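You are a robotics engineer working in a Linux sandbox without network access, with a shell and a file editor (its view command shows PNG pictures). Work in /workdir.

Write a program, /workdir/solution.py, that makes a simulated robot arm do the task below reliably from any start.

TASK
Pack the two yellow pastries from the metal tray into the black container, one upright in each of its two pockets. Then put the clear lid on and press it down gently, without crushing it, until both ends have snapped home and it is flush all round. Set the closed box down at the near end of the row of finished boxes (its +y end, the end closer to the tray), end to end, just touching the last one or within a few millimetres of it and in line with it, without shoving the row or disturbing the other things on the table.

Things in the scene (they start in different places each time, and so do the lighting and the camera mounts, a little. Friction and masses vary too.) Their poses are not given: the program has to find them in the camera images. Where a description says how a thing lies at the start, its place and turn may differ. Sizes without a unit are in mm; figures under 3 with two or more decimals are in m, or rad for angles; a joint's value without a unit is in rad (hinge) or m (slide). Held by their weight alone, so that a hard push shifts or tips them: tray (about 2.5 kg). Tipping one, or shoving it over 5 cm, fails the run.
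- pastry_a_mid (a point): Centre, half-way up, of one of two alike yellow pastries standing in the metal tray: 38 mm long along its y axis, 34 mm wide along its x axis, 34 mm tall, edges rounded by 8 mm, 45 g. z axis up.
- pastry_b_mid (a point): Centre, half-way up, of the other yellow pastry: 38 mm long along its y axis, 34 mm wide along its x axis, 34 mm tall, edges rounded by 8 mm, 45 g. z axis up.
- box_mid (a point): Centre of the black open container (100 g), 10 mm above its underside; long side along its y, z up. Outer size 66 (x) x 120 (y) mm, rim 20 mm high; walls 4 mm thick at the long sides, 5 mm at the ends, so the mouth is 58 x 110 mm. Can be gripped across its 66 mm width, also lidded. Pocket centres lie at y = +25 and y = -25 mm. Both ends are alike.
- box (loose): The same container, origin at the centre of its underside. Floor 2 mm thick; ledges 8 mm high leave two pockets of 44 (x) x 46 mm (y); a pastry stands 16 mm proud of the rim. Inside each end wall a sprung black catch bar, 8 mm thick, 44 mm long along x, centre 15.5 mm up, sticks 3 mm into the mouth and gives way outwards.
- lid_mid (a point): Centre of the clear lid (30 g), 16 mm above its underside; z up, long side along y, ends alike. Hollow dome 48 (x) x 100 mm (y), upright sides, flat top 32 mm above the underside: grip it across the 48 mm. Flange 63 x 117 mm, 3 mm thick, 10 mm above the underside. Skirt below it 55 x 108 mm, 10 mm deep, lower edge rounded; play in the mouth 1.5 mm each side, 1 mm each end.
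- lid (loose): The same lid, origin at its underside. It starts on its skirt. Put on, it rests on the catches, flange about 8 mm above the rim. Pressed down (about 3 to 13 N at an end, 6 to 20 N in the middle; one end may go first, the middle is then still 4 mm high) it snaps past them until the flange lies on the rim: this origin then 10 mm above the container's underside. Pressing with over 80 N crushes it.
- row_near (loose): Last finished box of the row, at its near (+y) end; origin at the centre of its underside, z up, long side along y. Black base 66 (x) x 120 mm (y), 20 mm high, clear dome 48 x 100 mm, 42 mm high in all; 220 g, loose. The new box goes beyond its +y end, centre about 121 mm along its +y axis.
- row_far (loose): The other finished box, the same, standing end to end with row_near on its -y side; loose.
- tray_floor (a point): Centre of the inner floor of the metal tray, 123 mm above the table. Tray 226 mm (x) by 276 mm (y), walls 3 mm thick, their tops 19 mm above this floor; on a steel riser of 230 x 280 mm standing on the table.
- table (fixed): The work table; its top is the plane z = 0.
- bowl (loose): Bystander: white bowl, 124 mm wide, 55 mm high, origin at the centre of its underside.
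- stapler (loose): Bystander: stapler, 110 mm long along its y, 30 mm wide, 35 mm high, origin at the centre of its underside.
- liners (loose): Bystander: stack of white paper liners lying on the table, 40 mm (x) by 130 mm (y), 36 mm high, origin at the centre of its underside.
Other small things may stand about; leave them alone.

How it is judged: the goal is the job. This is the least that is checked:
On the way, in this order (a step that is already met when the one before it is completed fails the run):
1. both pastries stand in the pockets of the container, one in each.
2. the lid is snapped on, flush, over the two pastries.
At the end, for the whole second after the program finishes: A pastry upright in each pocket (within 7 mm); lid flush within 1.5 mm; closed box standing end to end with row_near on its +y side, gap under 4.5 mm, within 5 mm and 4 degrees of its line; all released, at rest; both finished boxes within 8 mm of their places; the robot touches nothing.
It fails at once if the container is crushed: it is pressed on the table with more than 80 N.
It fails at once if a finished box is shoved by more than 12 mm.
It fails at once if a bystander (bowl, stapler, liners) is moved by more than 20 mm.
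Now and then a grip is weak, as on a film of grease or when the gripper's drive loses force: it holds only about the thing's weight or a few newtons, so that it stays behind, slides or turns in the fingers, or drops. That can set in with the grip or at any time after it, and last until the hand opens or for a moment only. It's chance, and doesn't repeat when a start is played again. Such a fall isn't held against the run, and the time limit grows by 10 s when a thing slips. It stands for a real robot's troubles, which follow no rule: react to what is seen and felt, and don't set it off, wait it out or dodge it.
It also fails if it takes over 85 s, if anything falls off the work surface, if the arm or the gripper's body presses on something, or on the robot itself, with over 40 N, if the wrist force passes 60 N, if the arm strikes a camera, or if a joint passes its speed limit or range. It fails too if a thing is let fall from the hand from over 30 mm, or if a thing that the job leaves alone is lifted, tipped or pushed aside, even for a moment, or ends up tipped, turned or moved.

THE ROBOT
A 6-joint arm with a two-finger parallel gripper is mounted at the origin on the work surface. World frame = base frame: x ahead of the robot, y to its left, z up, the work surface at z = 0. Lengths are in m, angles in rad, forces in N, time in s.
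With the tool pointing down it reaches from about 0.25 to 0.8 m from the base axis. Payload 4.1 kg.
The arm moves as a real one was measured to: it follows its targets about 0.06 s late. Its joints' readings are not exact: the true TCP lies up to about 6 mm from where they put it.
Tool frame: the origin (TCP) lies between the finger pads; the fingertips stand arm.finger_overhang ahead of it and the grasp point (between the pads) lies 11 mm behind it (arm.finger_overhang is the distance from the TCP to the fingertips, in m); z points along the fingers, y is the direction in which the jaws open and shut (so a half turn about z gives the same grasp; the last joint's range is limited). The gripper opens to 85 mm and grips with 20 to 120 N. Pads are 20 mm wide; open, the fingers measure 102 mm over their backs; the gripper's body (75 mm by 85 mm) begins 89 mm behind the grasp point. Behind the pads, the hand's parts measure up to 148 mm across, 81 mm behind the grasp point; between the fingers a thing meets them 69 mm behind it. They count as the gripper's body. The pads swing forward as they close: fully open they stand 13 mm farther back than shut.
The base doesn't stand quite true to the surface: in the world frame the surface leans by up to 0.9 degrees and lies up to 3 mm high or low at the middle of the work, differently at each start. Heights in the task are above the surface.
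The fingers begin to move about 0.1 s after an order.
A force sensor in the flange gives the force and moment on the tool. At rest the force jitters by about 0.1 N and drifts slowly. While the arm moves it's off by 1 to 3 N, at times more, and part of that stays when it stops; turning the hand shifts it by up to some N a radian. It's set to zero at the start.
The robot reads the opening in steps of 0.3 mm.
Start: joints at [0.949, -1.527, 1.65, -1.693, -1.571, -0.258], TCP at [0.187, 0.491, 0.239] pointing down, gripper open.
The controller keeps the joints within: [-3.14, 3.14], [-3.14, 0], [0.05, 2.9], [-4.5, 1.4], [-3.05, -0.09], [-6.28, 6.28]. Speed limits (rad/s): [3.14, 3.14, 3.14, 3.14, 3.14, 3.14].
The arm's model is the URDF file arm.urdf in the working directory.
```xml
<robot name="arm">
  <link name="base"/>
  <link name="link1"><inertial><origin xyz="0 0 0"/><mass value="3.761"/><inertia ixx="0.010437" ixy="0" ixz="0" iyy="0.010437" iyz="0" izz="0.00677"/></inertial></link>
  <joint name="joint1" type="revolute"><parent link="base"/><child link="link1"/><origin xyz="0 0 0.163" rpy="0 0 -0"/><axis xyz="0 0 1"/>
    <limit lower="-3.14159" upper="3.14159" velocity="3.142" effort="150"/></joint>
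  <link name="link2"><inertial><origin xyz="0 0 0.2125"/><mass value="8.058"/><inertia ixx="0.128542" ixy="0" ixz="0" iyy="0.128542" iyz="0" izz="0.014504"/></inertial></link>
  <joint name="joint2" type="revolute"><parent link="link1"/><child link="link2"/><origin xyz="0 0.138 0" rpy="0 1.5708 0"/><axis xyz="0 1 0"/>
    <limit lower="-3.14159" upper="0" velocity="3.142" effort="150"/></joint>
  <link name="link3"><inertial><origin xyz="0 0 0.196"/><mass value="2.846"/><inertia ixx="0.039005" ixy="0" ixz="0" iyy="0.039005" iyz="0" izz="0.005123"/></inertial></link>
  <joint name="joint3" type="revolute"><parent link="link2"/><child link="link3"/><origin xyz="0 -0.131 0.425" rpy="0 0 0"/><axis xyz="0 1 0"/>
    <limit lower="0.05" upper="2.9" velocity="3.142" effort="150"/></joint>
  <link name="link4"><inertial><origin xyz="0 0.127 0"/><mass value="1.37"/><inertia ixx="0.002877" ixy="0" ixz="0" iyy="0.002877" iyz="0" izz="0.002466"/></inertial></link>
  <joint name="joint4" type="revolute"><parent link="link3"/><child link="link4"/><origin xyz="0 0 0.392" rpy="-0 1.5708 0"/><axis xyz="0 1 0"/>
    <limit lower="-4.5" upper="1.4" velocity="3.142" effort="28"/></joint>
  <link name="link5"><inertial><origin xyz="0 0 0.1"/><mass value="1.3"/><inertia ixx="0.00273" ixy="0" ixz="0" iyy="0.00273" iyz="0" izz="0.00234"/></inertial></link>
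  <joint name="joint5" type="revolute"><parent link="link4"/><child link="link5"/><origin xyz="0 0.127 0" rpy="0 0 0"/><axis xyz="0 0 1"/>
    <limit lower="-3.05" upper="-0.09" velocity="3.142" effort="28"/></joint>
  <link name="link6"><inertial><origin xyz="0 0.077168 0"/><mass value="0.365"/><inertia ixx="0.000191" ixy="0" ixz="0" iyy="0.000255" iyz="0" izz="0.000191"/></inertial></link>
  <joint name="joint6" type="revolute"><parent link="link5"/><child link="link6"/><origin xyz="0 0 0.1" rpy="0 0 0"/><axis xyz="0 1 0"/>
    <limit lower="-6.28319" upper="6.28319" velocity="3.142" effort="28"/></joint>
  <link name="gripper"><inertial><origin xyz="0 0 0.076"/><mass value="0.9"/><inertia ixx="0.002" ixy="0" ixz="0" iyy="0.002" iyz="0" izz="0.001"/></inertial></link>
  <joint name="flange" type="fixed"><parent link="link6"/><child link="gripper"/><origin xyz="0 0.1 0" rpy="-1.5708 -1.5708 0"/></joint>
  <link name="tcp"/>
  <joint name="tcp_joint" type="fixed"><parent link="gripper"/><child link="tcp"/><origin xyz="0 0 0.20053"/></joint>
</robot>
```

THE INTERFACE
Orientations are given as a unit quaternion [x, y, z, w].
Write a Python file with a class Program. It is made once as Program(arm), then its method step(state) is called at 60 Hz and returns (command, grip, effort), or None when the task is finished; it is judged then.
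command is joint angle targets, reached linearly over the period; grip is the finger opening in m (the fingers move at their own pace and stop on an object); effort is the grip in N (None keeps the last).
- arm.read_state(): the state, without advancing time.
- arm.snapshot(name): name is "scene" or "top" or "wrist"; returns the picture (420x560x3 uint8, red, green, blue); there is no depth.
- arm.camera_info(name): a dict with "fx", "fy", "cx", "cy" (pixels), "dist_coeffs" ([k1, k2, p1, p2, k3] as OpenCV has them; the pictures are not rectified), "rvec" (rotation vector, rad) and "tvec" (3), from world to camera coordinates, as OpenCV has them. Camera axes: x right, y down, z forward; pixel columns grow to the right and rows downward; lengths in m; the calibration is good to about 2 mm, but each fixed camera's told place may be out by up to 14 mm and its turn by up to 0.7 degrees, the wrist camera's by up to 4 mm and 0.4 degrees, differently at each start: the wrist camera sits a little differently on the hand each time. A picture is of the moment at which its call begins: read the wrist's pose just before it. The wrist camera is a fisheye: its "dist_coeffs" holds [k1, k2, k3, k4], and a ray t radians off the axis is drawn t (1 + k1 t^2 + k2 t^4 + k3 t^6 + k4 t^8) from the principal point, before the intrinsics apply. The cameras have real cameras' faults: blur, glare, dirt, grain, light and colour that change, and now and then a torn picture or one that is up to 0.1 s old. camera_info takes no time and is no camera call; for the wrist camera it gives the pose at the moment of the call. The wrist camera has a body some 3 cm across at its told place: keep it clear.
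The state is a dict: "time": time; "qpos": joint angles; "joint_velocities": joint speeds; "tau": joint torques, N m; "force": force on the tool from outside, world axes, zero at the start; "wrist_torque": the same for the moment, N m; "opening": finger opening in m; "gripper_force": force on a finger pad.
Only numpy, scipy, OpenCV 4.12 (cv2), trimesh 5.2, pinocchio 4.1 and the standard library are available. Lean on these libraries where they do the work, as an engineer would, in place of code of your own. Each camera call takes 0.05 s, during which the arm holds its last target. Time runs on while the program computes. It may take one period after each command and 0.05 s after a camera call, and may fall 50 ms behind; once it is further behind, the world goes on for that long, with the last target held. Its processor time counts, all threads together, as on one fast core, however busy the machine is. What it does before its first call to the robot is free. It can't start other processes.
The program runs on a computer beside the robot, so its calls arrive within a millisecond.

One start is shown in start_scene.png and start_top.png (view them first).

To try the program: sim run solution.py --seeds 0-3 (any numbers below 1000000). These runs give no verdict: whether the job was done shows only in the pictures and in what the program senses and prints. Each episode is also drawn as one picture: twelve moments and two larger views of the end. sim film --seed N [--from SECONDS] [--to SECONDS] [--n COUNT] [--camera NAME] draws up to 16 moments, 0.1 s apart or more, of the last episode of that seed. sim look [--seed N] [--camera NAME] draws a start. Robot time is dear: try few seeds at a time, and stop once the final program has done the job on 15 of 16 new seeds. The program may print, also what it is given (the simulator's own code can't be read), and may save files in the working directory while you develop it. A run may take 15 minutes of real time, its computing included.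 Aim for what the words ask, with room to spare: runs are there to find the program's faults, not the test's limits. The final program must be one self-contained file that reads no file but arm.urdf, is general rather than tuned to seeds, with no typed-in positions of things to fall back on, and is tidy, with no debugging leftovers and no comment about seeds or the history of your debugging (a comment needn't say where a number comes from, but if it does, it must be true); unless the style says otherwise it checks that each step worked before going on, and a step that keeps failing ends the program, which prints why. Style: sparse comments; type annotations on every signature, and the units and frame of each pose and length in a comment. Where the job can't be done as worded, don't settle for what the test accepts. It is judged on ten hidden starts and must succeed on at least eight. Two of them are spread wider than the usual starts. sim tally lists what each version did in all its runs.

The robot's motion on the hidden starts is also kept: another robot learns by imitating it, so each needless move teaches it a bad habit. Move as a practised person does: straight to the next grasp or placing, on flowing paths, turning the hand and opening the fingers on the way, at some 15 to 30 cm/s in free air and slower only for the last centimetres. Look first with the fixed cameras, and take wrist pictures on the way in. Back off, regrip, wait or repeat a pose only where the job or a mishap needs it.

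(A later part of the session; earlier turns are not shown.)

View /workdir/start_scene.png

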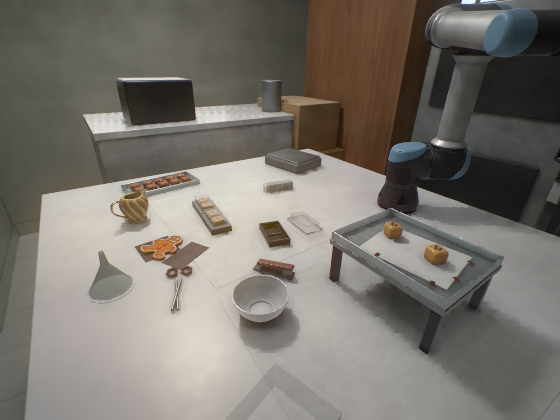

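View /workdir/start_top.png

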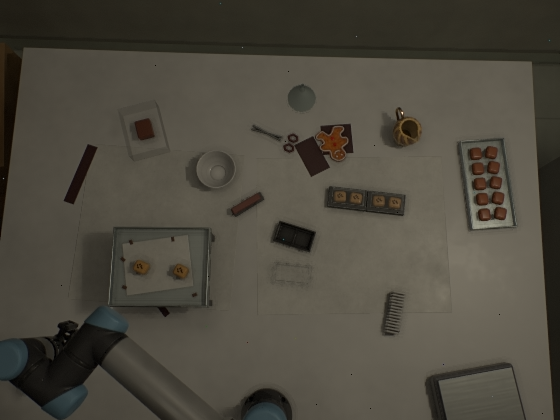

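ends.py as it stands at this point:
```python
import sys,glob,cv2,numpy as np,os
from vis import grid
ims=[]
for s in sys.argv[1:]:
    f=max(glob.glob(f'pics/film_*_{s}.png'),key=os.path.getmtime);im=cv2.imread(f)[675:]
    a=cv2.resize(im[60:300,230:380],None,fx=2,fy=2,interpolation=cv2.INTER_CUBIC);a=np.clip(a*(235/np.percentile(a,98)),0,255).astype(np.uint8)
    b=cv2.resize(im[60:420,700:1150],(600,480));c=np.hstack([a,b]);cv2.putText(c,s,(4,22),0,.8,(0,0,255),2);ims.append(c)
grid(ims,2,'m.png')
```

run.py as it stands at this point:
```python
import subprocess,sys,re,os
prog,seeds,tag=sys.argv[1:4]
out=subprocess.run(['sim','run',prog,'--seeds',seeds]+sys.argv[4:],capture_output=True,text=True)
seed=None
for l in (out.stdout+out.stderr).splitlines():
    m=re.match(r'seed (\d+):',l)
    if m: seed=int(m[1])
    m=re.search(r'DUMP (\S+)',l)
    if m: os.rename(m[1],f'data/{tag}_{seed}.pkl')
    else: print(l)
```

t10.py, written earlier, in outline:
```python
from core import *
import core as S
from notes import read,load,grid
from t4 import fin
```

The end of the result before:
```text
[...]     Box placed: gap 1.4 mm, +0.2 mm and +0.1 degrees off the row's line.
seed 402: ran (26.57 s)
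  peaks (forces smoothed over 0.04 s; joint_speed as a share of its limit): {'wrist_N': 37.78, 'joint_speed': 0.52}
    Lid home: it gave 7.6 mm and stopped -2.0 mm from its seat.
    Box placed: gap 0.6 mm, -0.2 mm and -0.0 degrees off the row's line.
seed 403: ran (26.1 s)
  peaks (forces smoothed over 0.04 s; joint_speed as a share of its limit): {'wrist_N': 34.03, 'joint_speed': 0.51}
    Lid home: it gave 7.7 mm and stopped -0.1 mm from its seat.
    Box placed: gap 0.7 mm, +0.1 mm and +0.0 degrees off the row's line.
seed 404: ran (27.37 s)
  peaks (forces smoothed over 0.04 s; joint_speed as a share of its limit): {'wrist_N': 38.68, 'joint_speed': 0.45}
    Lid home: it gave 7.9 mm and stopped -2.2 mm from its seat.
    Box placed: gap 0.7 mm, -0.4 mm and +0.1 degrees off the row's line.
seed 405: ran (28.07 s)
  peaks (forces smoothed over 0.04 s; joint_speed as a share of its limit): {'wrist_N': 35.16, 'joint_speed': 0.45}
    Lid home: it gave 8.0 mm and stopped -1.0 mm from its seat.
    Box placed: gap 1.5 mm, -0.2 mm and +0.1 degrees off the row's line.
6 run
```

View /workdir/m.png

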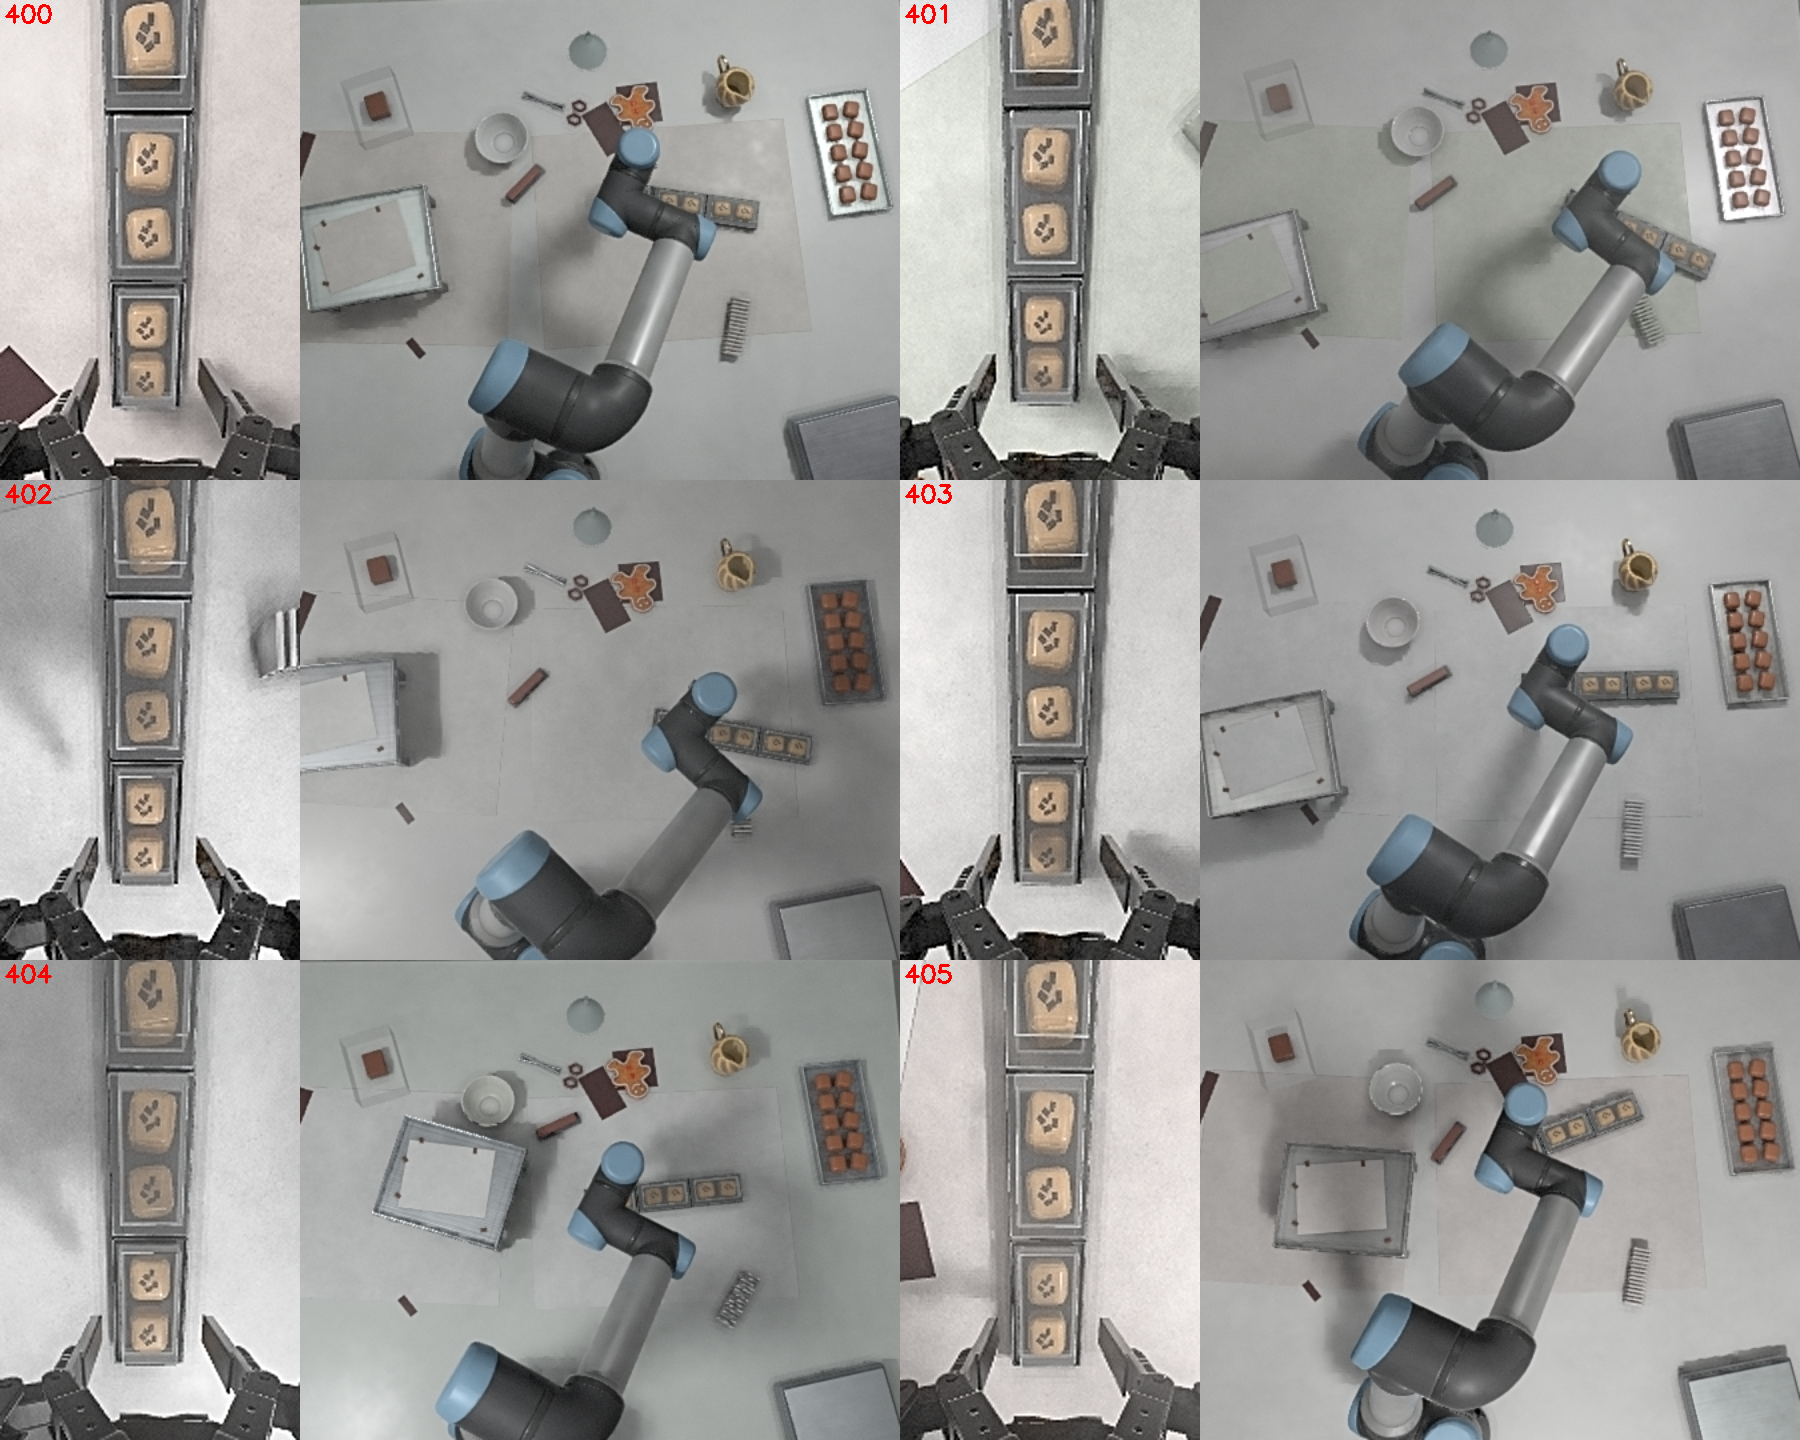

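```bash
cd /workdir && sim run solution.py --seeds 406-410 | grep -v -e drawn -e printed; python3 ends.py 406 407 408 409 410
```

View /workdir/m.png

```text
seed 406: ran (24.7 s)
  peaks (forces smoothed over 0.04 s; joint_speed as a share of its limit): {'wrist_N': 36.77, 'joint_speed': 0.55}
    Lid home: it gave 8.1 mm and stopped +0.3 mm from its seat.
    Box placed: gap 1.1 mm, -0.6 mm and +0.3 degrees off the row's line.
seed 407: ran (25.88 s)
  peaks (forces smoothed over 0.04 s; joint_speed as a share of its limit): {'wrist_N': 34.27, 'joint_speed': 0.57}
    Lid home: it gave 7.8 mm and stopped -0.3 mm from its seat.
    Box placed: gap 0.6 mm, -0.5 mm and +0.1 degrees off the row's line.
seed 408: ran (25.53 s)
  peaks (forces smoothed over 0.04 s; joint_speed as a share of its limit): {'wrist_N': 36.97, 'joint_speed': 0.46}
    Lid home: it gave 7.9 mm and stopped -1.7 mm from its seat.
    Box placed: gap 1.3 mm, +0.6 mm and -0.1 degrees off the row's line.
seed 409: ran (26.43 s)
  peaks (forces smoothed over 0.04 s; joint_speed as a share of its limit): {'wrist_N': 37.62, 'joint_speed': 0.52}
    Lid home: it gave 7.7 mm and stopped -1.6 mm from its seat.
    Box placed: gap 0.7 mm, +0.2 mm and -0.2 degrees off the row's line.
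seed 410: ran (24.68 s)
  peaks (forces smoothed over 0.04 s; joint_speed as a share of its limit): {'wrist_N': 33.92, 'joint_speed': 0.55}
    Lid home: it gave 8.0 mm and stopped -1.0 mm from its seat.
    Box placed: gap 1.0 mm, -0.6 mm and +0.2 degrees off the row's line.
5 run
```

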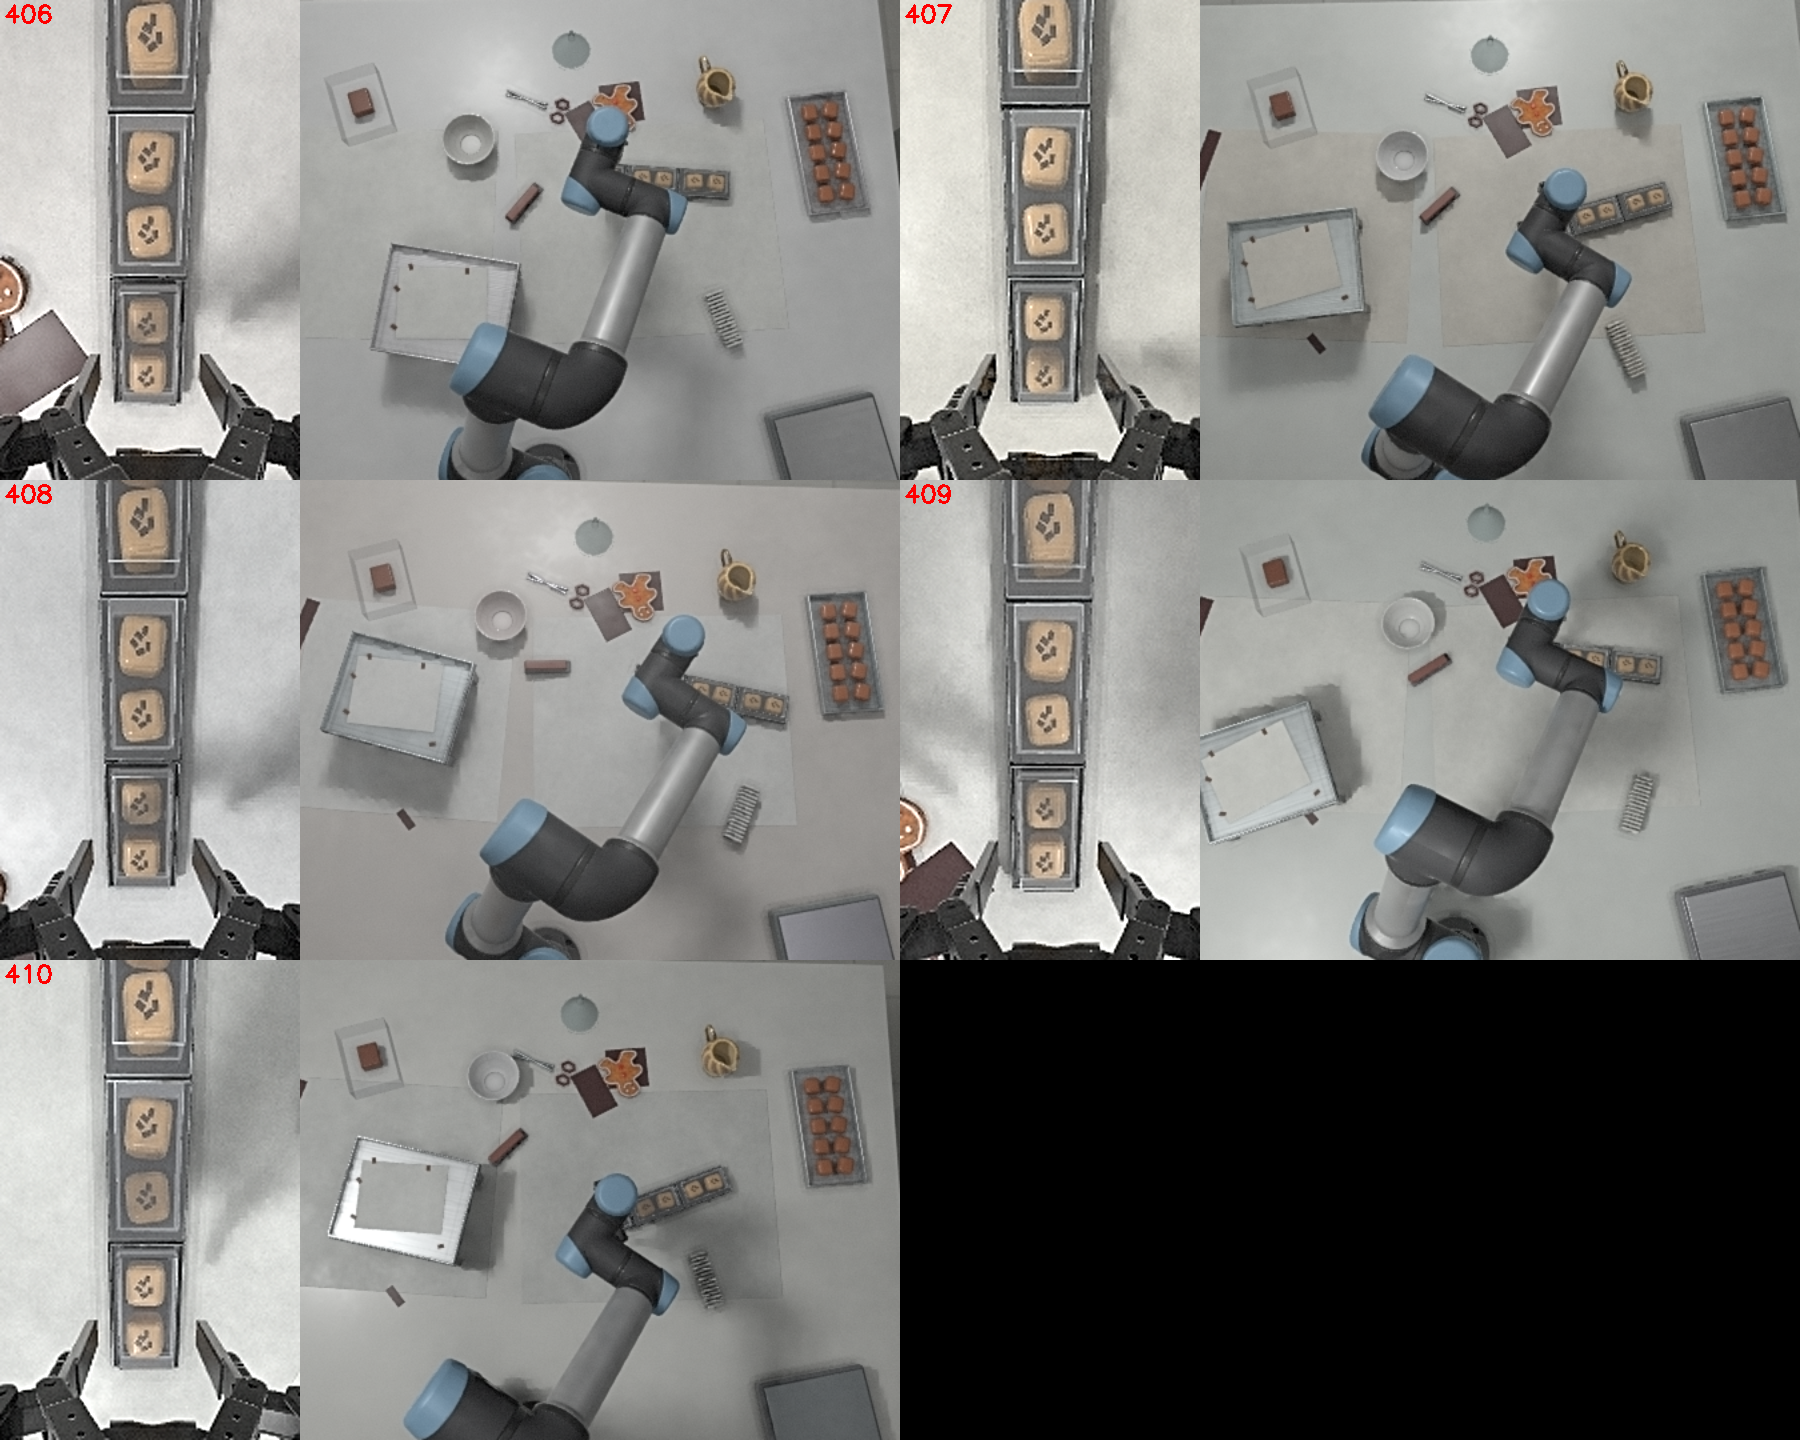

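```bash
cd /workdir && sim run solution.py --seeds 411-415 | grep -v -e drawn -e printed; python3 ends.py 411 412 413 414 415
```

View /workdir/m.png

```text
seed 411: ran (15.32 s)
  peaks (forces smoothed over 0.04 s; joint_speed as a share of its limit): {'wrist_N': 5.06, 'joint_speed': 0.51}
    While packing a pastry: cannot make out the container.
    While packing a pastry: cannot make out the container.
    While packing a pastry: cannot make out the container.
    While packing a pastry: cannot make out the container.
    While packing a pastry: cannot make out the container.
    While packing a pastry: cannot make out the container.
    Stopped: packing a pastry keeps failing: cannot make out the container.
seed 412: ran (24.5 s)
  peaks (forces smoothed over 0.04 s; joint_speed as a share of its limit): {'wrist_N': 33.93, 'joint_speed': 0.48}
    Lid home: it gave 7.7 mm and stopped +0.5 mm from its seat.
    Box placed: gap 1.4 mm, +0.5 mm and +0.0 degrees off the row's line.
seed 413: ran (28.42 s)
  peaks (forces smoothed over 0.04 s; joint_speed as a share of its limit): {'wrist_N': 34.03, 'joint_speed': 0.5}
    Lid home: it gave 7.9 mm and stopped -0.6 mm from its seat.
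    Box placed: gap 1.2 mm, -0.1 mm and -0.1 degrees off the row's line.
seed 414: ran (30.67 s)
  peaks (forces smoothed over 0.04 s; joint_speed as a share of its limit): {'wrist_N': 35.5, 'joint_speed': 0.56}
    While putting the lid on: the lid did not snap home.
    Lid home: its top is 40.8 mm above the table.
    Box placed: gap 0.8 mm, -0.4 mm and -0.1 degrees off the row's line.
seed 415: ran (26.25 s)
  peaks (forces smoothed over 0.04 s; joint_speed as a share of its limit): {'wrist_N': 36.39, 'joint_speed': 0.45}
    Lid home: it gave 8.0 mm and stopped -1.3 mm from its seat.
    Box placed: gap 1.1 mm, -0.9 mm and +0.5 degrees off the row's line.
5 run
```

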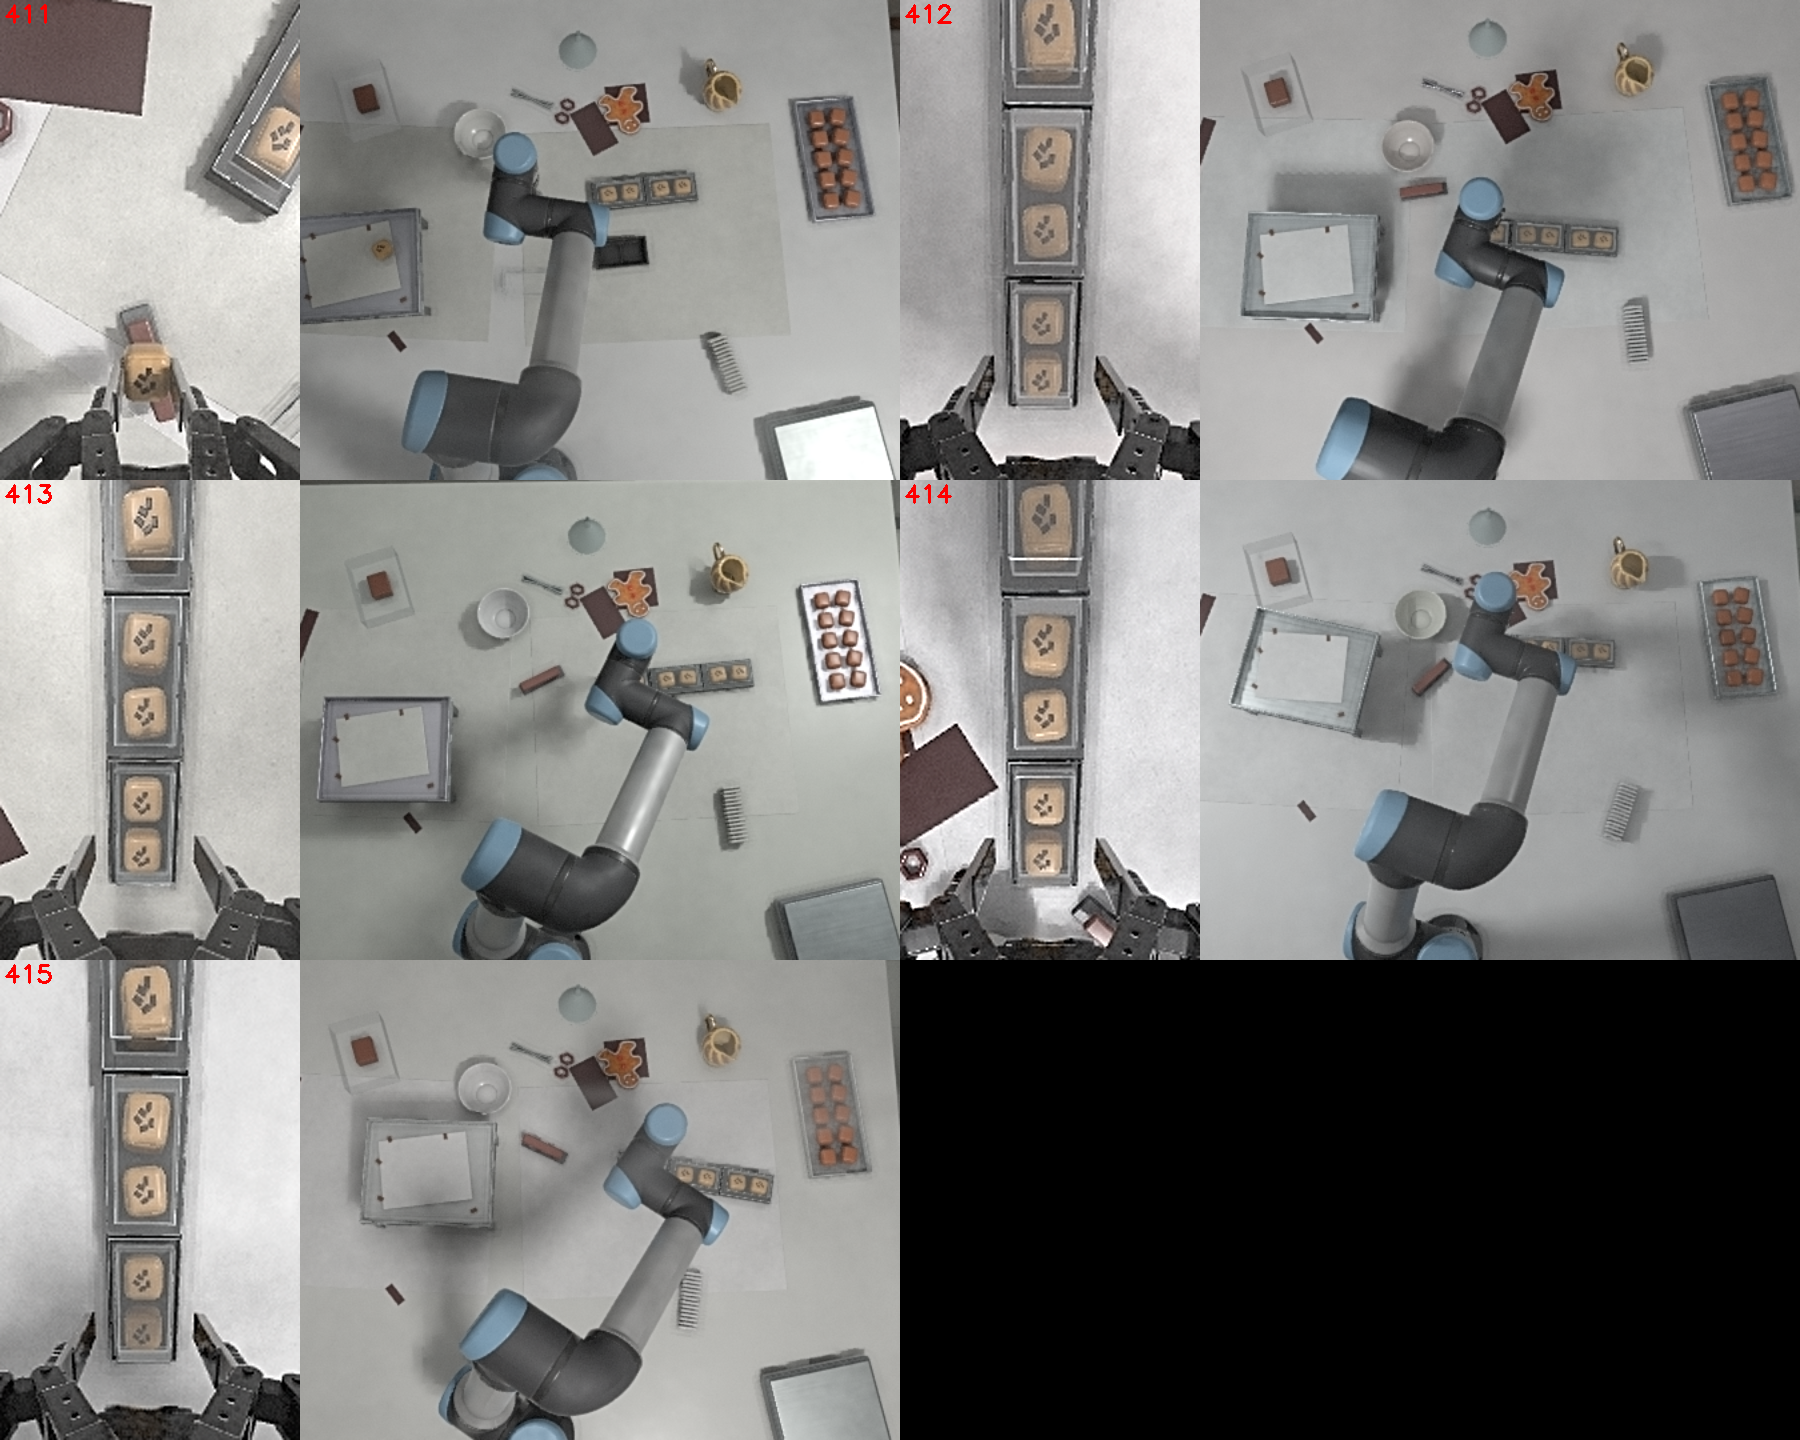

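```bash
cd /workdir && cp solution.py v_400.py && python3 run.py dev.py 411 e | head -14; cat > t38.py <<'EOF'
from t10 import *
import glob
RUNS=['e_411','e_301']+[f'd_{i}' for i in (0,1,2,3,4,5,6,7,102,103)]+['e_109','e_112']+[f'x_{i}' for i in (8,9,10,11,12,13,14,15)]
for f in RUNS:
    t=read(f,'top')[0];v=View(t[0],t[1]);row=fin(search(WORKSPACE,[WORKSPACE.picture(v,v.yellow,.035)],row_score))[0][1]
    r=fin(search(WORKSPACE,[log_grey(v,WORKSPACE,.015)],box_score,2))
    r=sorted([(a*np.clip((REACH-np.hypot(*p[:2,3]))/.1,.1,1),p) for a,p in r if outside(row,(.033,.121),p[:3,3])>.02],key=lambda a:-a[0])
    print(f,' | '.join(f"{a:.2f} {(p[:2,3]*1e3).astype(int)} q={fin(best_fit(v,box_model,turns(p,(0,14,-14)),[.009,.009,0,0,0,.13]))[1]:.2f}" for a,p in r[:4]))
    if f=='e_411': cv2.imwrite('m.png',cv2.resize(t[1][60:330,120:440,::-1],None,fx=3,fy=3,interpolation=cv2.INTER_CUBIC))
EOF
python3 t38.py
```

View /workdir/m.png

```text
seed 411: ran (15.32 s)
  peaks (forces smoothed over 0.04 s; joint_speed as a share of its limit): {'wrist_N': 5.06, 'joint_speed': 0.51}
  printed:
    0.00 pads [186.5 487.8 241.3] 69.1 q=0.64 [-2.7  0.7 -2.1] [-0.   0.   0.1]
    0.00 spots [(0.35, array([455., 446.])), (0.33, array([473., 344.]))]
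    1.10 rows [0.05, 0.013, 0.013, 0.011]
    1.70 boxes [0.03, 0.16]
    2.32 the pastry [464.  441.2 134.8] 11.9 q=0.53 [ 7.5 -3.3 -5.2] [ 0.   0.  11.9]
    2.32 take tilt=0.0 aside=0.0 room=0.000
    2.50 lid? False [(4, [488, -156]), (4, [722, 41]), (2, [326, 83])]
    3.12 lid? False [(11, [421, 31]), (2, [420, 3]), (1, [343, 25]), (0, [339, 79])]
    3.22 other [483.8 338.  131.7] 32.7 q=0.67 [ 1.9 -1.2 -3.1] [ 0.   0.  32.7]
    3.23 grip 32.3 26.9
    5.47 held [616.7  40.5  79.2] 35.0 q=0.39 [ 0.  -0.  -1.5] [0. 0. 0.]
e_411 0.16 [593  65] q=0.11 | 0.03 [ 781 -102] q=0.44 | 0.02 [ 772 -126] q=0.13 | 0.02 [ 623 -655] q=0.20
e_301 0.57 [502  60] q=0.46 | 0.17 [478  83] q=0.09 | 0.17 [504  87] q=0.12 | 0.17 [547  66] q=0.17
d_0 0.70 [ 421 -231] q=0.46 | 0.14 [ 398 -253] q=0.08 | 0.14 [ 420 -204] q=0.08 | 0.02 [846 -81] q=0.12
d_1 0.77 [473 152] q=0.49 | 0.05 [778 -93] q=0.41 | 0.02 [ 753 -642] q=0.18 | 0.02 [ 655 -645] q=0.17
d_2 0.60 [ 589 -120] q=0.46 | 0.23 [228 636] q=0.18 | 0.20 [200 689] q=0.19 | 0.19 [ 612 -145] q=0.13
d_3 0.40 [520 -46] q=0.40 | 0.07 [754  75] q=0.12 | 0.02 [ 698 -671] q=0.20 | 0.02 [ 752 -666] q=0.20
d_4 0.57 [505  -7] q=0.41 | 0.23 [198 604] q=0.15 | 0.05 [ 778 -119] q=0.42 | 0.02 [ 620 -669] q=0.19
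d_5 0.44 [538 -39] q=0.44 | 0.16 [543 -11] q=0.14 | 0.13 [511 -21] q=0.11 | 0.02 [ 788 -111] q=0.41
d_6 0.85 [514 -99] q=0.49 | 0.22 [206 641] q=0.12 | 0.20 [187 599] q=0.18 | 0.16 [ 532 -119] q=0.12
d_7 0.64 [447 -47] q=0.45 | 0.19 [448 -77] q=0.12 | 0.03 [ 778 -654] q=0.22 | 0.02 [ 781 -689] q=0.21
d_102 0.49 [587  39] q=0.44 | 0.16 [613 183] q=0.15 | 0.15 [342 294] q=0.17 | 0.02 [853 -75] q=0.18
d_103 0.61 [421 -18] q=0.44 | 0.02 [ 722 -639] q=0.17 | 0.02 [783 633] q=0.06 | 0.02 [ 803 -661] q=0.15
e_109 0.68 [ 525 -102] q=0.39 | 0.17 [181 602] q=0.18 | 0.17 [590  19] q=0.18 | 0.17 [187 564] q=0.15
e_112 0.45 [ 494 -122] q=0.43 | 0.20 [561  93] q=0.13 | 0.15 [702 100] q=0.13 | 0.03 [ 685 -654] q=0.21
x_8 0.69 [521  53] q=0.43 | 0.24 [192 590] q=0.19 | 0.20 [185 618] q=0.12 | 0.03 [ 639 -682] q=0.26
x_9 0.59 [ 484 -160] q=0.46 | 0.16 [ 500 -182] q=0.11 | 0.15 [ 495 -137] q=0.11 | 0.13 [204 615] q=0.13
x_10 0.84 [503  -8] q=0.49 | 0.16 [512  19] q=0.09 | 0.02 [ 797 -108] q=0.39 | 0.02 [ 734 -694] q=0.13
x_11 0.48 [479 -72] q=0.32 | 0.04 [ 774 -118] q=0.34 | 0.02 [ 599 -676] q=0.16 | 0.01 [ 598 -749] q=0.11
x_12 0.44 [ 544 -126] q=0.46 | 0.15 [552 -96] q=0.11 | 0.02 [ 716 -661] q=0.16 | 0.02 [ 764 -655] q=0.20
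x_13 0.50 [ 490 -233] q=0.45 | 0.24 [203 615] q=0.16 | 0.16 [ 512 -211] q=0.10 | 0.14 [185 660] q=0.10
x_14 0.49 [413  52] q=0.42 | 0.02 [ 634 -685] q=0.17 | 0.02 [ 755 -661] q=0.24 | 0.02 [ 707 -663] q=0.22
x_15 0.47 [520  46] q=0.42 | 0.02 [ 701 -661] q=0.23 | 0.02 [ 650 -669] q=0.21 | 0.02 [ 866 -386] q=0.15
```

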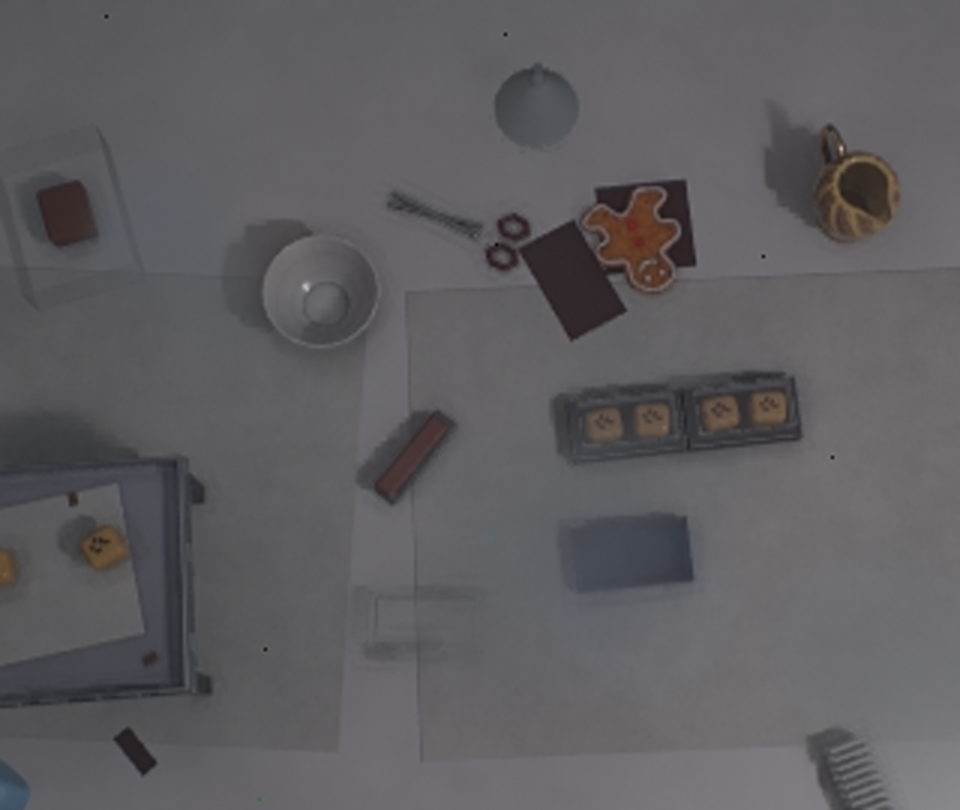

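```bash
cd /workdir && cat > t39.py <<'EOF'
from t10 import *
RUNS=['e_411','e_301']+[f'd_{i}' for i in (0,1,2,3,4,5,6,7,102,103)]+['e_109','e_112']+[f'x_{i}' for i in (8,9,10,11,12,13,14,15)]
for f in RUNS:
    N=read(f,'note');t=read(f,'top')[0];top=View(t[0],t[1]);row=fin(search(WORKSPACE,[WORKSPACE.picture(top,top.yellow,.035)],row_score))[0][1]
    B=frame([.485,-.157,0],.05) if f=='e_411' else [n for n in N if n[0]=='the container'][-1][7]
    o=f'{f:6s}'
    for v in(View(t[2],t[3]),load([n for n in N if n[0]=='the pastry'][0])):
        r=fin(search(WORKSPACE,[log_grey(v,WORKSPACE,.015)],box_score,2))
        r=sorted([(a*np.clip((REACH-np.hypot(*p[:2,3]))/.1,.1,1),p) for a,p in r if outside(row,(.033,.121),p[:3,3])>.02],key=lambda a:-a[0])
        o+=' ||'
        for a,p in r[:3]:
            P,q=fin(best_fit(v,box_model,turns(p,(0,14,-14)),[.009,.009,0,0,0,.13]));o+=f" {a:.2f} q={q:.2f} d={apart(P,B)*1e3:3.0f} a={np.degrees((yaw_of(P)-yaw_of(B)+np.pi/2)%np.pi-np.pi/2):3.0f};"
    print(o)
EOF
python3 t39.py
```

```text
e_411  || 0.25 q=0.26 d=232 a= 51; 0.19 q=0.18 d= 32 a= 55; 0.19 q=0.19 d=320 a=-72; || 0.38 q=0.00 d=859 a= 17; 0.29 q=0.05 d=859 a=-89; 0.23 q=0.18 d=875 a=-64;
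e_301  || 0.40 q=0.34 d= 19 a= -2; 0.32 q=0.26 d= 12 a= -2; 0.24 q=0.16 d= 43 a=-45; || 0.22 q=0.00 d=631 a=  9; 0.15 q=0.00 d=608 a=-81; 0.04 q=0.02 d=615 a= -8;
d_0    || 0.33 q=0.49 d= 16 a= -2; 0.32 q=0.23 d=361 a= 50; 0.31 q=0.43 d= 29 a=  0; || 0.42 q=0.00 d=914 a=-68; 0.22 q=0.04 d=840 a= 81; 0.20 q=0.10 d=734 a= 41;
d_1    || 0.22 q=0.27 d= 22 a=  1; 0.20 q=0.13 d=230 a=-23; 0.03 q=0.43 d=796 a=  5; || 0.19 q=0.14 d= 20 a= 19; 0.18 q=0.00 d= 59 a= 40; 0.17 q=0.08 d=510 a= 82;
d_2    || 0.36 q=0.35 d= 35 a=  2; 0.22 q=0.17 d=661 a= 75; 0.19 q=0.24 d=212 a= 19; || 0.38 q=0.00 d=833 a=-18; 0.23 q=0.00 d=784 a= 32; 0.18 q=0.05 d=759 a= 60;
d_3    || 0.27 q=0.26 d= 11 a=  7; 0.18 q=0.15 d=179 a=-22; 0.14 q=0.13 d=213 a=-25; || 0.35 q=0.00 d=594 a=-35; 0.32 q=0.16 d=764 a= 89; 0.29 q=0.00 d=594 a=-90;
d_4    || 0.27 q=0.20 d=519 a=-65; 0.26 q=0.43 d= 27 a=  2; 0.22 q=0.35 d= 23 a=  1; || 0.24 q=0.00 d=720 a=-70; 0.20 q=0.00 d=746 a= 10; 0.03 q=0.00 d=707 a=  0;
d_5    || 0.33 q=0.40 d= 13 a=  1; 0.25 q=0.18 d= 91 a=-49; 0.05 q=0.43 d=660 a= 63; || 0.32 q=0.00 d=734 a=-23; 0.31 q=0.00 d=651 a=-32; 0.04 q=0.14 d=592 a= 55;
d_6    || 0.36 q=0.35 d=178 a= 45; 0.26 q=0.18 d= 18 a=-25; 0.23 q=0.20 d= 15 a=-11; || 0.27 q=0.00 d=675 a=-10; 0.26 q=0.00 d=772 a=-15; 0.22 q=0.00 d=713 a= 65;
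d_7    || 0.19 q=0.20 d=215 a= 49; 0.18 q=0.07 d=435 a=-27; 0.16 q=0.17 d=170 a=  4; || 0.32 q=0.00 d=740 a= 85; 0.30 q=0.00 d=546 a=  5; 0.29 q=0.00 d=545 a=-51;
d_102  || 0.40 q=0.29 d=  8 a= -2; 0.39 q=0.27 d=159 a= 47; 0.23 q=0.17 d= 32 a=-41; || 0.19 q=0.00 d=656 a= 86; 0.18 q=0.00 d=719 a= 52; 0.07 q=0.00 d=781 a=-58;
d_103  || 0.23 q=0.15 d=227 a=-16; 0.21 q=0.18 d=240 a=-65; 0.21 q=0.21 d= 42 a= 15; || 0.54 q=0.00 d=660 a=-72; 0.25 q=0.00 d=556 a= 74; 0.24 q=0.19 d=  6 a= -5;
e_109  || 0.18 q=0.07 d=494 a=-52; 0.17 q=0.26 d= 10 a= 43; 0.03 q=0.34 d=647 a=-25; || 0.29 q=0.00 d=631 a=-17; 0.26 q=0.00 d=739 a=-32; 0.23 q=0.00 d=734 a= 43;
e_112  || 0.32 q=0.47 d= 16 a= -1; 0.29 q=0.45 d= 15 a=  1; 0.27 q=0.24 d=243 a= -7; || 0.44 q=0.00 d=834 a= 28; 0.28 q=0.06 d=810 a= 63; 0.28 q=0.00 d=792 a= 27;
x_8    || 0.33 q=0.19 d= 39 a=-71; 0.21 q=0.28 d= 40 a= -5; 0.21 q=0.18 d=331 a= 88; || 0.22 q=0.00 d=543 a= 29; 0.20 q=0.10 d= 11 a=-17; 0.18 q=0.07 d= 57 a= 37;
x_9    || 0.29 q=0.39 d= 17 a=  1; 0.26 q=0.24 d=  8 a= 35; 0.23 q=0.20 d=251 a=-10; || 0.18 q=0.00 d=842 a=-18; 0.16 q=0.10 d=604 a=-17; 0.08 q=0.14 d=630 a= 83;
x_10   || 0.28 q=0.40 d=  7 a=  2; 0.24 q=0.18 d=176 a= -1; 0.20 q=0.15 d= 41 a=-40; || 0.53 q=0.07 d=737 a=-82; 0.26 q=0.00 d=710 a=-85; 0.19 q=0.00 d=745 a=-14;
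x_11   || 0.36 q=0.31 d=161 a= 52; 0.30 q=0.23 d= 14 a=  4; 0.24 q=0.20 d= 12 a=-13; || 0.38 q=0.04 d=764 a=-23; 0.29 q=0.00 d=745 a= 89; 0.25 q=0.11 d=785 a=-21;
x_12   || 0.26 q=0.34 d=275 a= 78; 0.25 q=0.35 d=  9 a= -0; 0.25 q=0.19 d=228 a= -3; || 0.33 q=0.06 d=859 a= 82; 0.26 q=0.00 d=842 a= -1; 0.13 q=0.00 d=918 a= 73;
x_13   || 0.30 q=0.35 d= 10 a=  3; 0.23 q=0.29 d= 35 a= -8; 0.04 q=0.39 d=473 a=-74; || 0.39 q=0.00 d=783 a=  9; 0.32 q=0.00 d=828 a= 79; 0.32 q=0.08 d=683 a= 52;
x_14   || 0.35 q=0.23 d= 32 a= -1; 0.24 q=0.34 d=178 a= 49; 0.23 q=0.17 d=290 a=  7; || 0.29 q=0.20 d= 41 a= -7; 0.25 q=0.09 d= 95 a= -4; 0.24 q=0.00 d=684 a=  9;
x_15   || 0.39 q=0.29 d= 17 a=  6; 0.25 q=0.37 d=437 a= 61; 0.21 q=0.20 d= 41 a=-44; || 0.36 q=0.11 d=754 a=-86; 0.17 q=0.08 d=327 a= 19; 0.11 q=0.00 d=736 a= 79;
```

```bash
cd /workdir && cat > t40.py <<'EOF'
from t10 import *
RUNS=['e_411','e_301']+[f'd_{i}' for i in (0,2,3,4,5,6,7,102,103)]+['e_109','e_112']+[f'x_{i}' for i in (8,9,10,11,12,13,14,15)]
for f in RUNS:
    N=read(f,'note');t=read(f,'top')[0];top=View(t[0],t[1]);row=fin(search(WORKSPACE,[WORKSPACE.picture(top,top.yellow,.035)],row_score))[0][1]
    B=frame([.485,-.157,0],.05) if f=='e_411' else [n for n in N if n[0]=='the container'][-1][7]
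    for n in ([n for n in N if n[0]=='the container'][:3] if f=='e_411' else [n for n in N if n[0]=='the lid'][:1]):
        v=load(n);r=fin(search(WORKSPACE,[log_grey(v,WORKSPACE,.015)],box_score,3))
        r=[(a,p) for a,p in r if np.hypot(*p[:2,3])<REACH-.05 and outside(row,(.033,.121),p[:3,3])>.02]
        F=sorted([(fin(best_fit(v,box_model,turns(level(p,-.003),(0,14,-14)),[.012,.012,0,0,0,.13])),a) for a,p in r[:5]],key=lambda a:-a[0][1])
        print(f'{f:6s} dist {apart(v.tool,B)*1e3:3.0f}',';'.join(f" q={q:.2f} s={a:.2f} d={apart(P,B)*1e3:3.0f}" for (P,q),a in F[:4]))
EOF
python3 t40.py
```

```text
e_411  dist 237  q=0.23 s=0.39 d= 18; q=0.12 s=0.26 d=327; q=0.03 s=0.30 d=309; q=0.00 s=0.27 d=235
e_411  dist 237  q=0.23 s=0.40 d= 18; q=0.10 s=0.26 d=327; q=0.03 s=0.31 d=309; q=0.00 s=0.28 d=235
e_411  dist 237  q=0.23 s=0.40 d= 18; q=0.09 s=0.26 d=321; q=0.03 s=0.31 d=309; q=0.00 s=0.28 d=235
e_301  dist 352  q=0.17 s=0.29 d=319; q=0.04 s=0.38 d=244; q=0.01 s=0.24 d=307; q=0.00 s=0.25 d=305
d_0    dist 220  q=0.09 s=0.24 d=391; q=0.08 s=0.23 d=  7; q=0.08 s=0.23 d=345; q=0.05 s=0.22 d=435
d_2    dist 251  q=0.21 s=0.15 d=  9; q=0.09 s=0.17 d= 29; q=0.08 s=0.18 d=243; q=0.00 s=0.17 d=372
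d_3    dist 162  q=0.00 s=0.26 d=170; q=0.00 s=0.25 d=185; q=0.00 s=0.34 d=132; q=0.00 s=0.26 d=123
d_4    dist 193  q=0.08 s=0.28 d=147; q=0.04 s=0.26 d= 73; q=0.00 s=0.29 d=231; q=0.00 s=0.28 d=230
d_5    dist 229  q=0.53 s=0.51 d=  2; q=0.18 s=0.27 d=271; q=0.00 s=0.40 d=504; q=0.00 s=0.32 d=450
d_6    dist 198  q=0.59 s=0.47 d=  1; q=0.07 s=0.30 d=562; q=0.03 s=0.22 d=106; q=0.02 s=0.32 d=347
d_7    dist 175  q=0.06 s=0.25 d= 82; q=0.05 s=0.34 d=321; q=0.02 s=0.39 d=192; q=0.00 s=0.28 d=267
d_102  dist 235  q=0.05 s=0.20 d= 78; q=0.03 s=0.26 d=331; q=0.00 s=0.22 d=397; q=0.00 s=0.19 d=354
d_103  dist 114  q=0.42 s=0.55 d=  3; q=0.13 s=0.25 d=246; q=0.04 s=0.24 d=248; q=0.01 s=0.25 d=272
e_109  dist 159  q=0.60 s=0.94 d=  0; q=0.02 s=0.46 d=320; q=0.01 s=0.26 d=710; q=0.00 s=0.35 d=409
e_112  dist 176  q=0.42 s=0.91 d=  3; q=0.04 s=0.31 d=294; q=0.03 s=0.29 d=460; q=0.03 s=0.45 d=311
x_8    dist 205  q=0.16 s=0.19 d=721; q=0.09 s=0.16 d=704; q=0.05 s=0.18 d=229; q=0.05 s=0.20 d= 49
x_9    dist 172  q=0.51 s=0.70 d=  1; q=0.21 s=0.18 d= 38; q=0.02 s=0.19 d=448; q=0.01 s=0.22 d=391
x_10   dist 201  q=0.28 s=0.27 d=356; q=0.02 s=0.36 d=176; q=0.01 s=0.26 d=224; q=0.01 s=0.32 d=127
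x_11   dist 195  q=0.02 s=0.46 d=159; q=0.02 s=0.28 d=134; q=0.00 s=0.23 d=194; q=0.00 s=0.25 d=164
x_12   dist 292  q=0.12 s=0.25 d= 28; q=0.02 s=0.24 d=369; q=0.00 s=0.26 d=541; q=0.00 s=0.30 d=469
x_13   dist 293  q=0.02 s=0.29 d=687; q=0.01 s=0.30 d=537; q=0.01 s=0.27 d=733; q=0.00 s=0.25 d=451
x_14   dist 139  q=0.11 s=0.21 d= 20; q=0.00 s=0.21 d=243; q=0.00 s=0.33 d=194; q=0.00 s=0.25 d=259
x_15   dist 174  q=0.06 s=0.29 d=367; q=0.05 s=0.22 d= 93; q=0.01 s=0.25 d=177; q=0.00 s=0.23 d=146
```

```bash
cd /workdir && md5sum solution.py v_400.py && wc -l solution.py && python3 -c "import ast;ast.parse(open('solution.py').read())" && grep -n -i -E "seed|DEV|debug|imwrite|open\(" solution.py; sim tally | tail -40
```

```text
3a7f68b20a97b26704b723491848263a  solution.py
3a7f68b20a97b26704b723491848263a  v_400.py
1471 solution.py
versions 1-15: 47 runs
version 16, dev.py: 1 runs, on seeds 14; peak wrist force 39 N, highest fall 88 mm, largest shift of a thing to be left alone 0 mm
version 17, dev.py: 2 runs, on seeds 15,103; peak wrist force 36 N, highest fall 28 mm, largest shift of a thing to be left alone 0 mm
version 18, solution.py: 4 runs, on seeds 100-103; peak wrist force 36 N, highest fall 0 mm, largest shift of a thing to be left alone 0 mm
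version 19, dev.py: 2 runs, on seeds 102-103; peak wrist force 37 N, highest fall 1 mm, largest shift of a thing to be left alone 1 mm
version 20, solution.py: 11 runs, on seeds 103-113; peak wrist force 39 N, highest fall 4 mm, largest shift of a thing to be left alone 0 mm
version 21, dev.py: 2 runs, on seeds 109,112; peak wrist force 35 N, highest fall 4 mm, largest shift of a thing to be left alone 0 mm
version 22, dev.py: 2 runs, on seeds 109,112; peak wrist force 38 N, highest fall 0 mm, largest shift of a thing to be left alone 0 mm
version 23, solution.py: 16 runs, on seeds 200-215; peak wrist force 41 N, highest fall 0 mm, largest shift of a thing to be left alone 0 mm
version 24, solution.py: 6 runs, on seeds 214,300-304; peak wrist force 43 N, highest fall 2 mm, largest shift of a thing to be left alone 0 mm
version 25, dev.py: 1 runs, on seeds 301; peak wrist force 40 N, highest fall 2 mm, largest shift of a thing to be left alone 0 mm
version 26, dev.py: 2 runs, on seeds 301,411; peak wrist force 36 N, highest fall 0 mm, largest shift of a thing to be left alone 0 mm
version 27, solution.py as it stands: 16 runs, on seeds 400-415; peak wrist force 39 N, highest fall 0 mm, largest shift of a thing to be left alone 0 mm
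```

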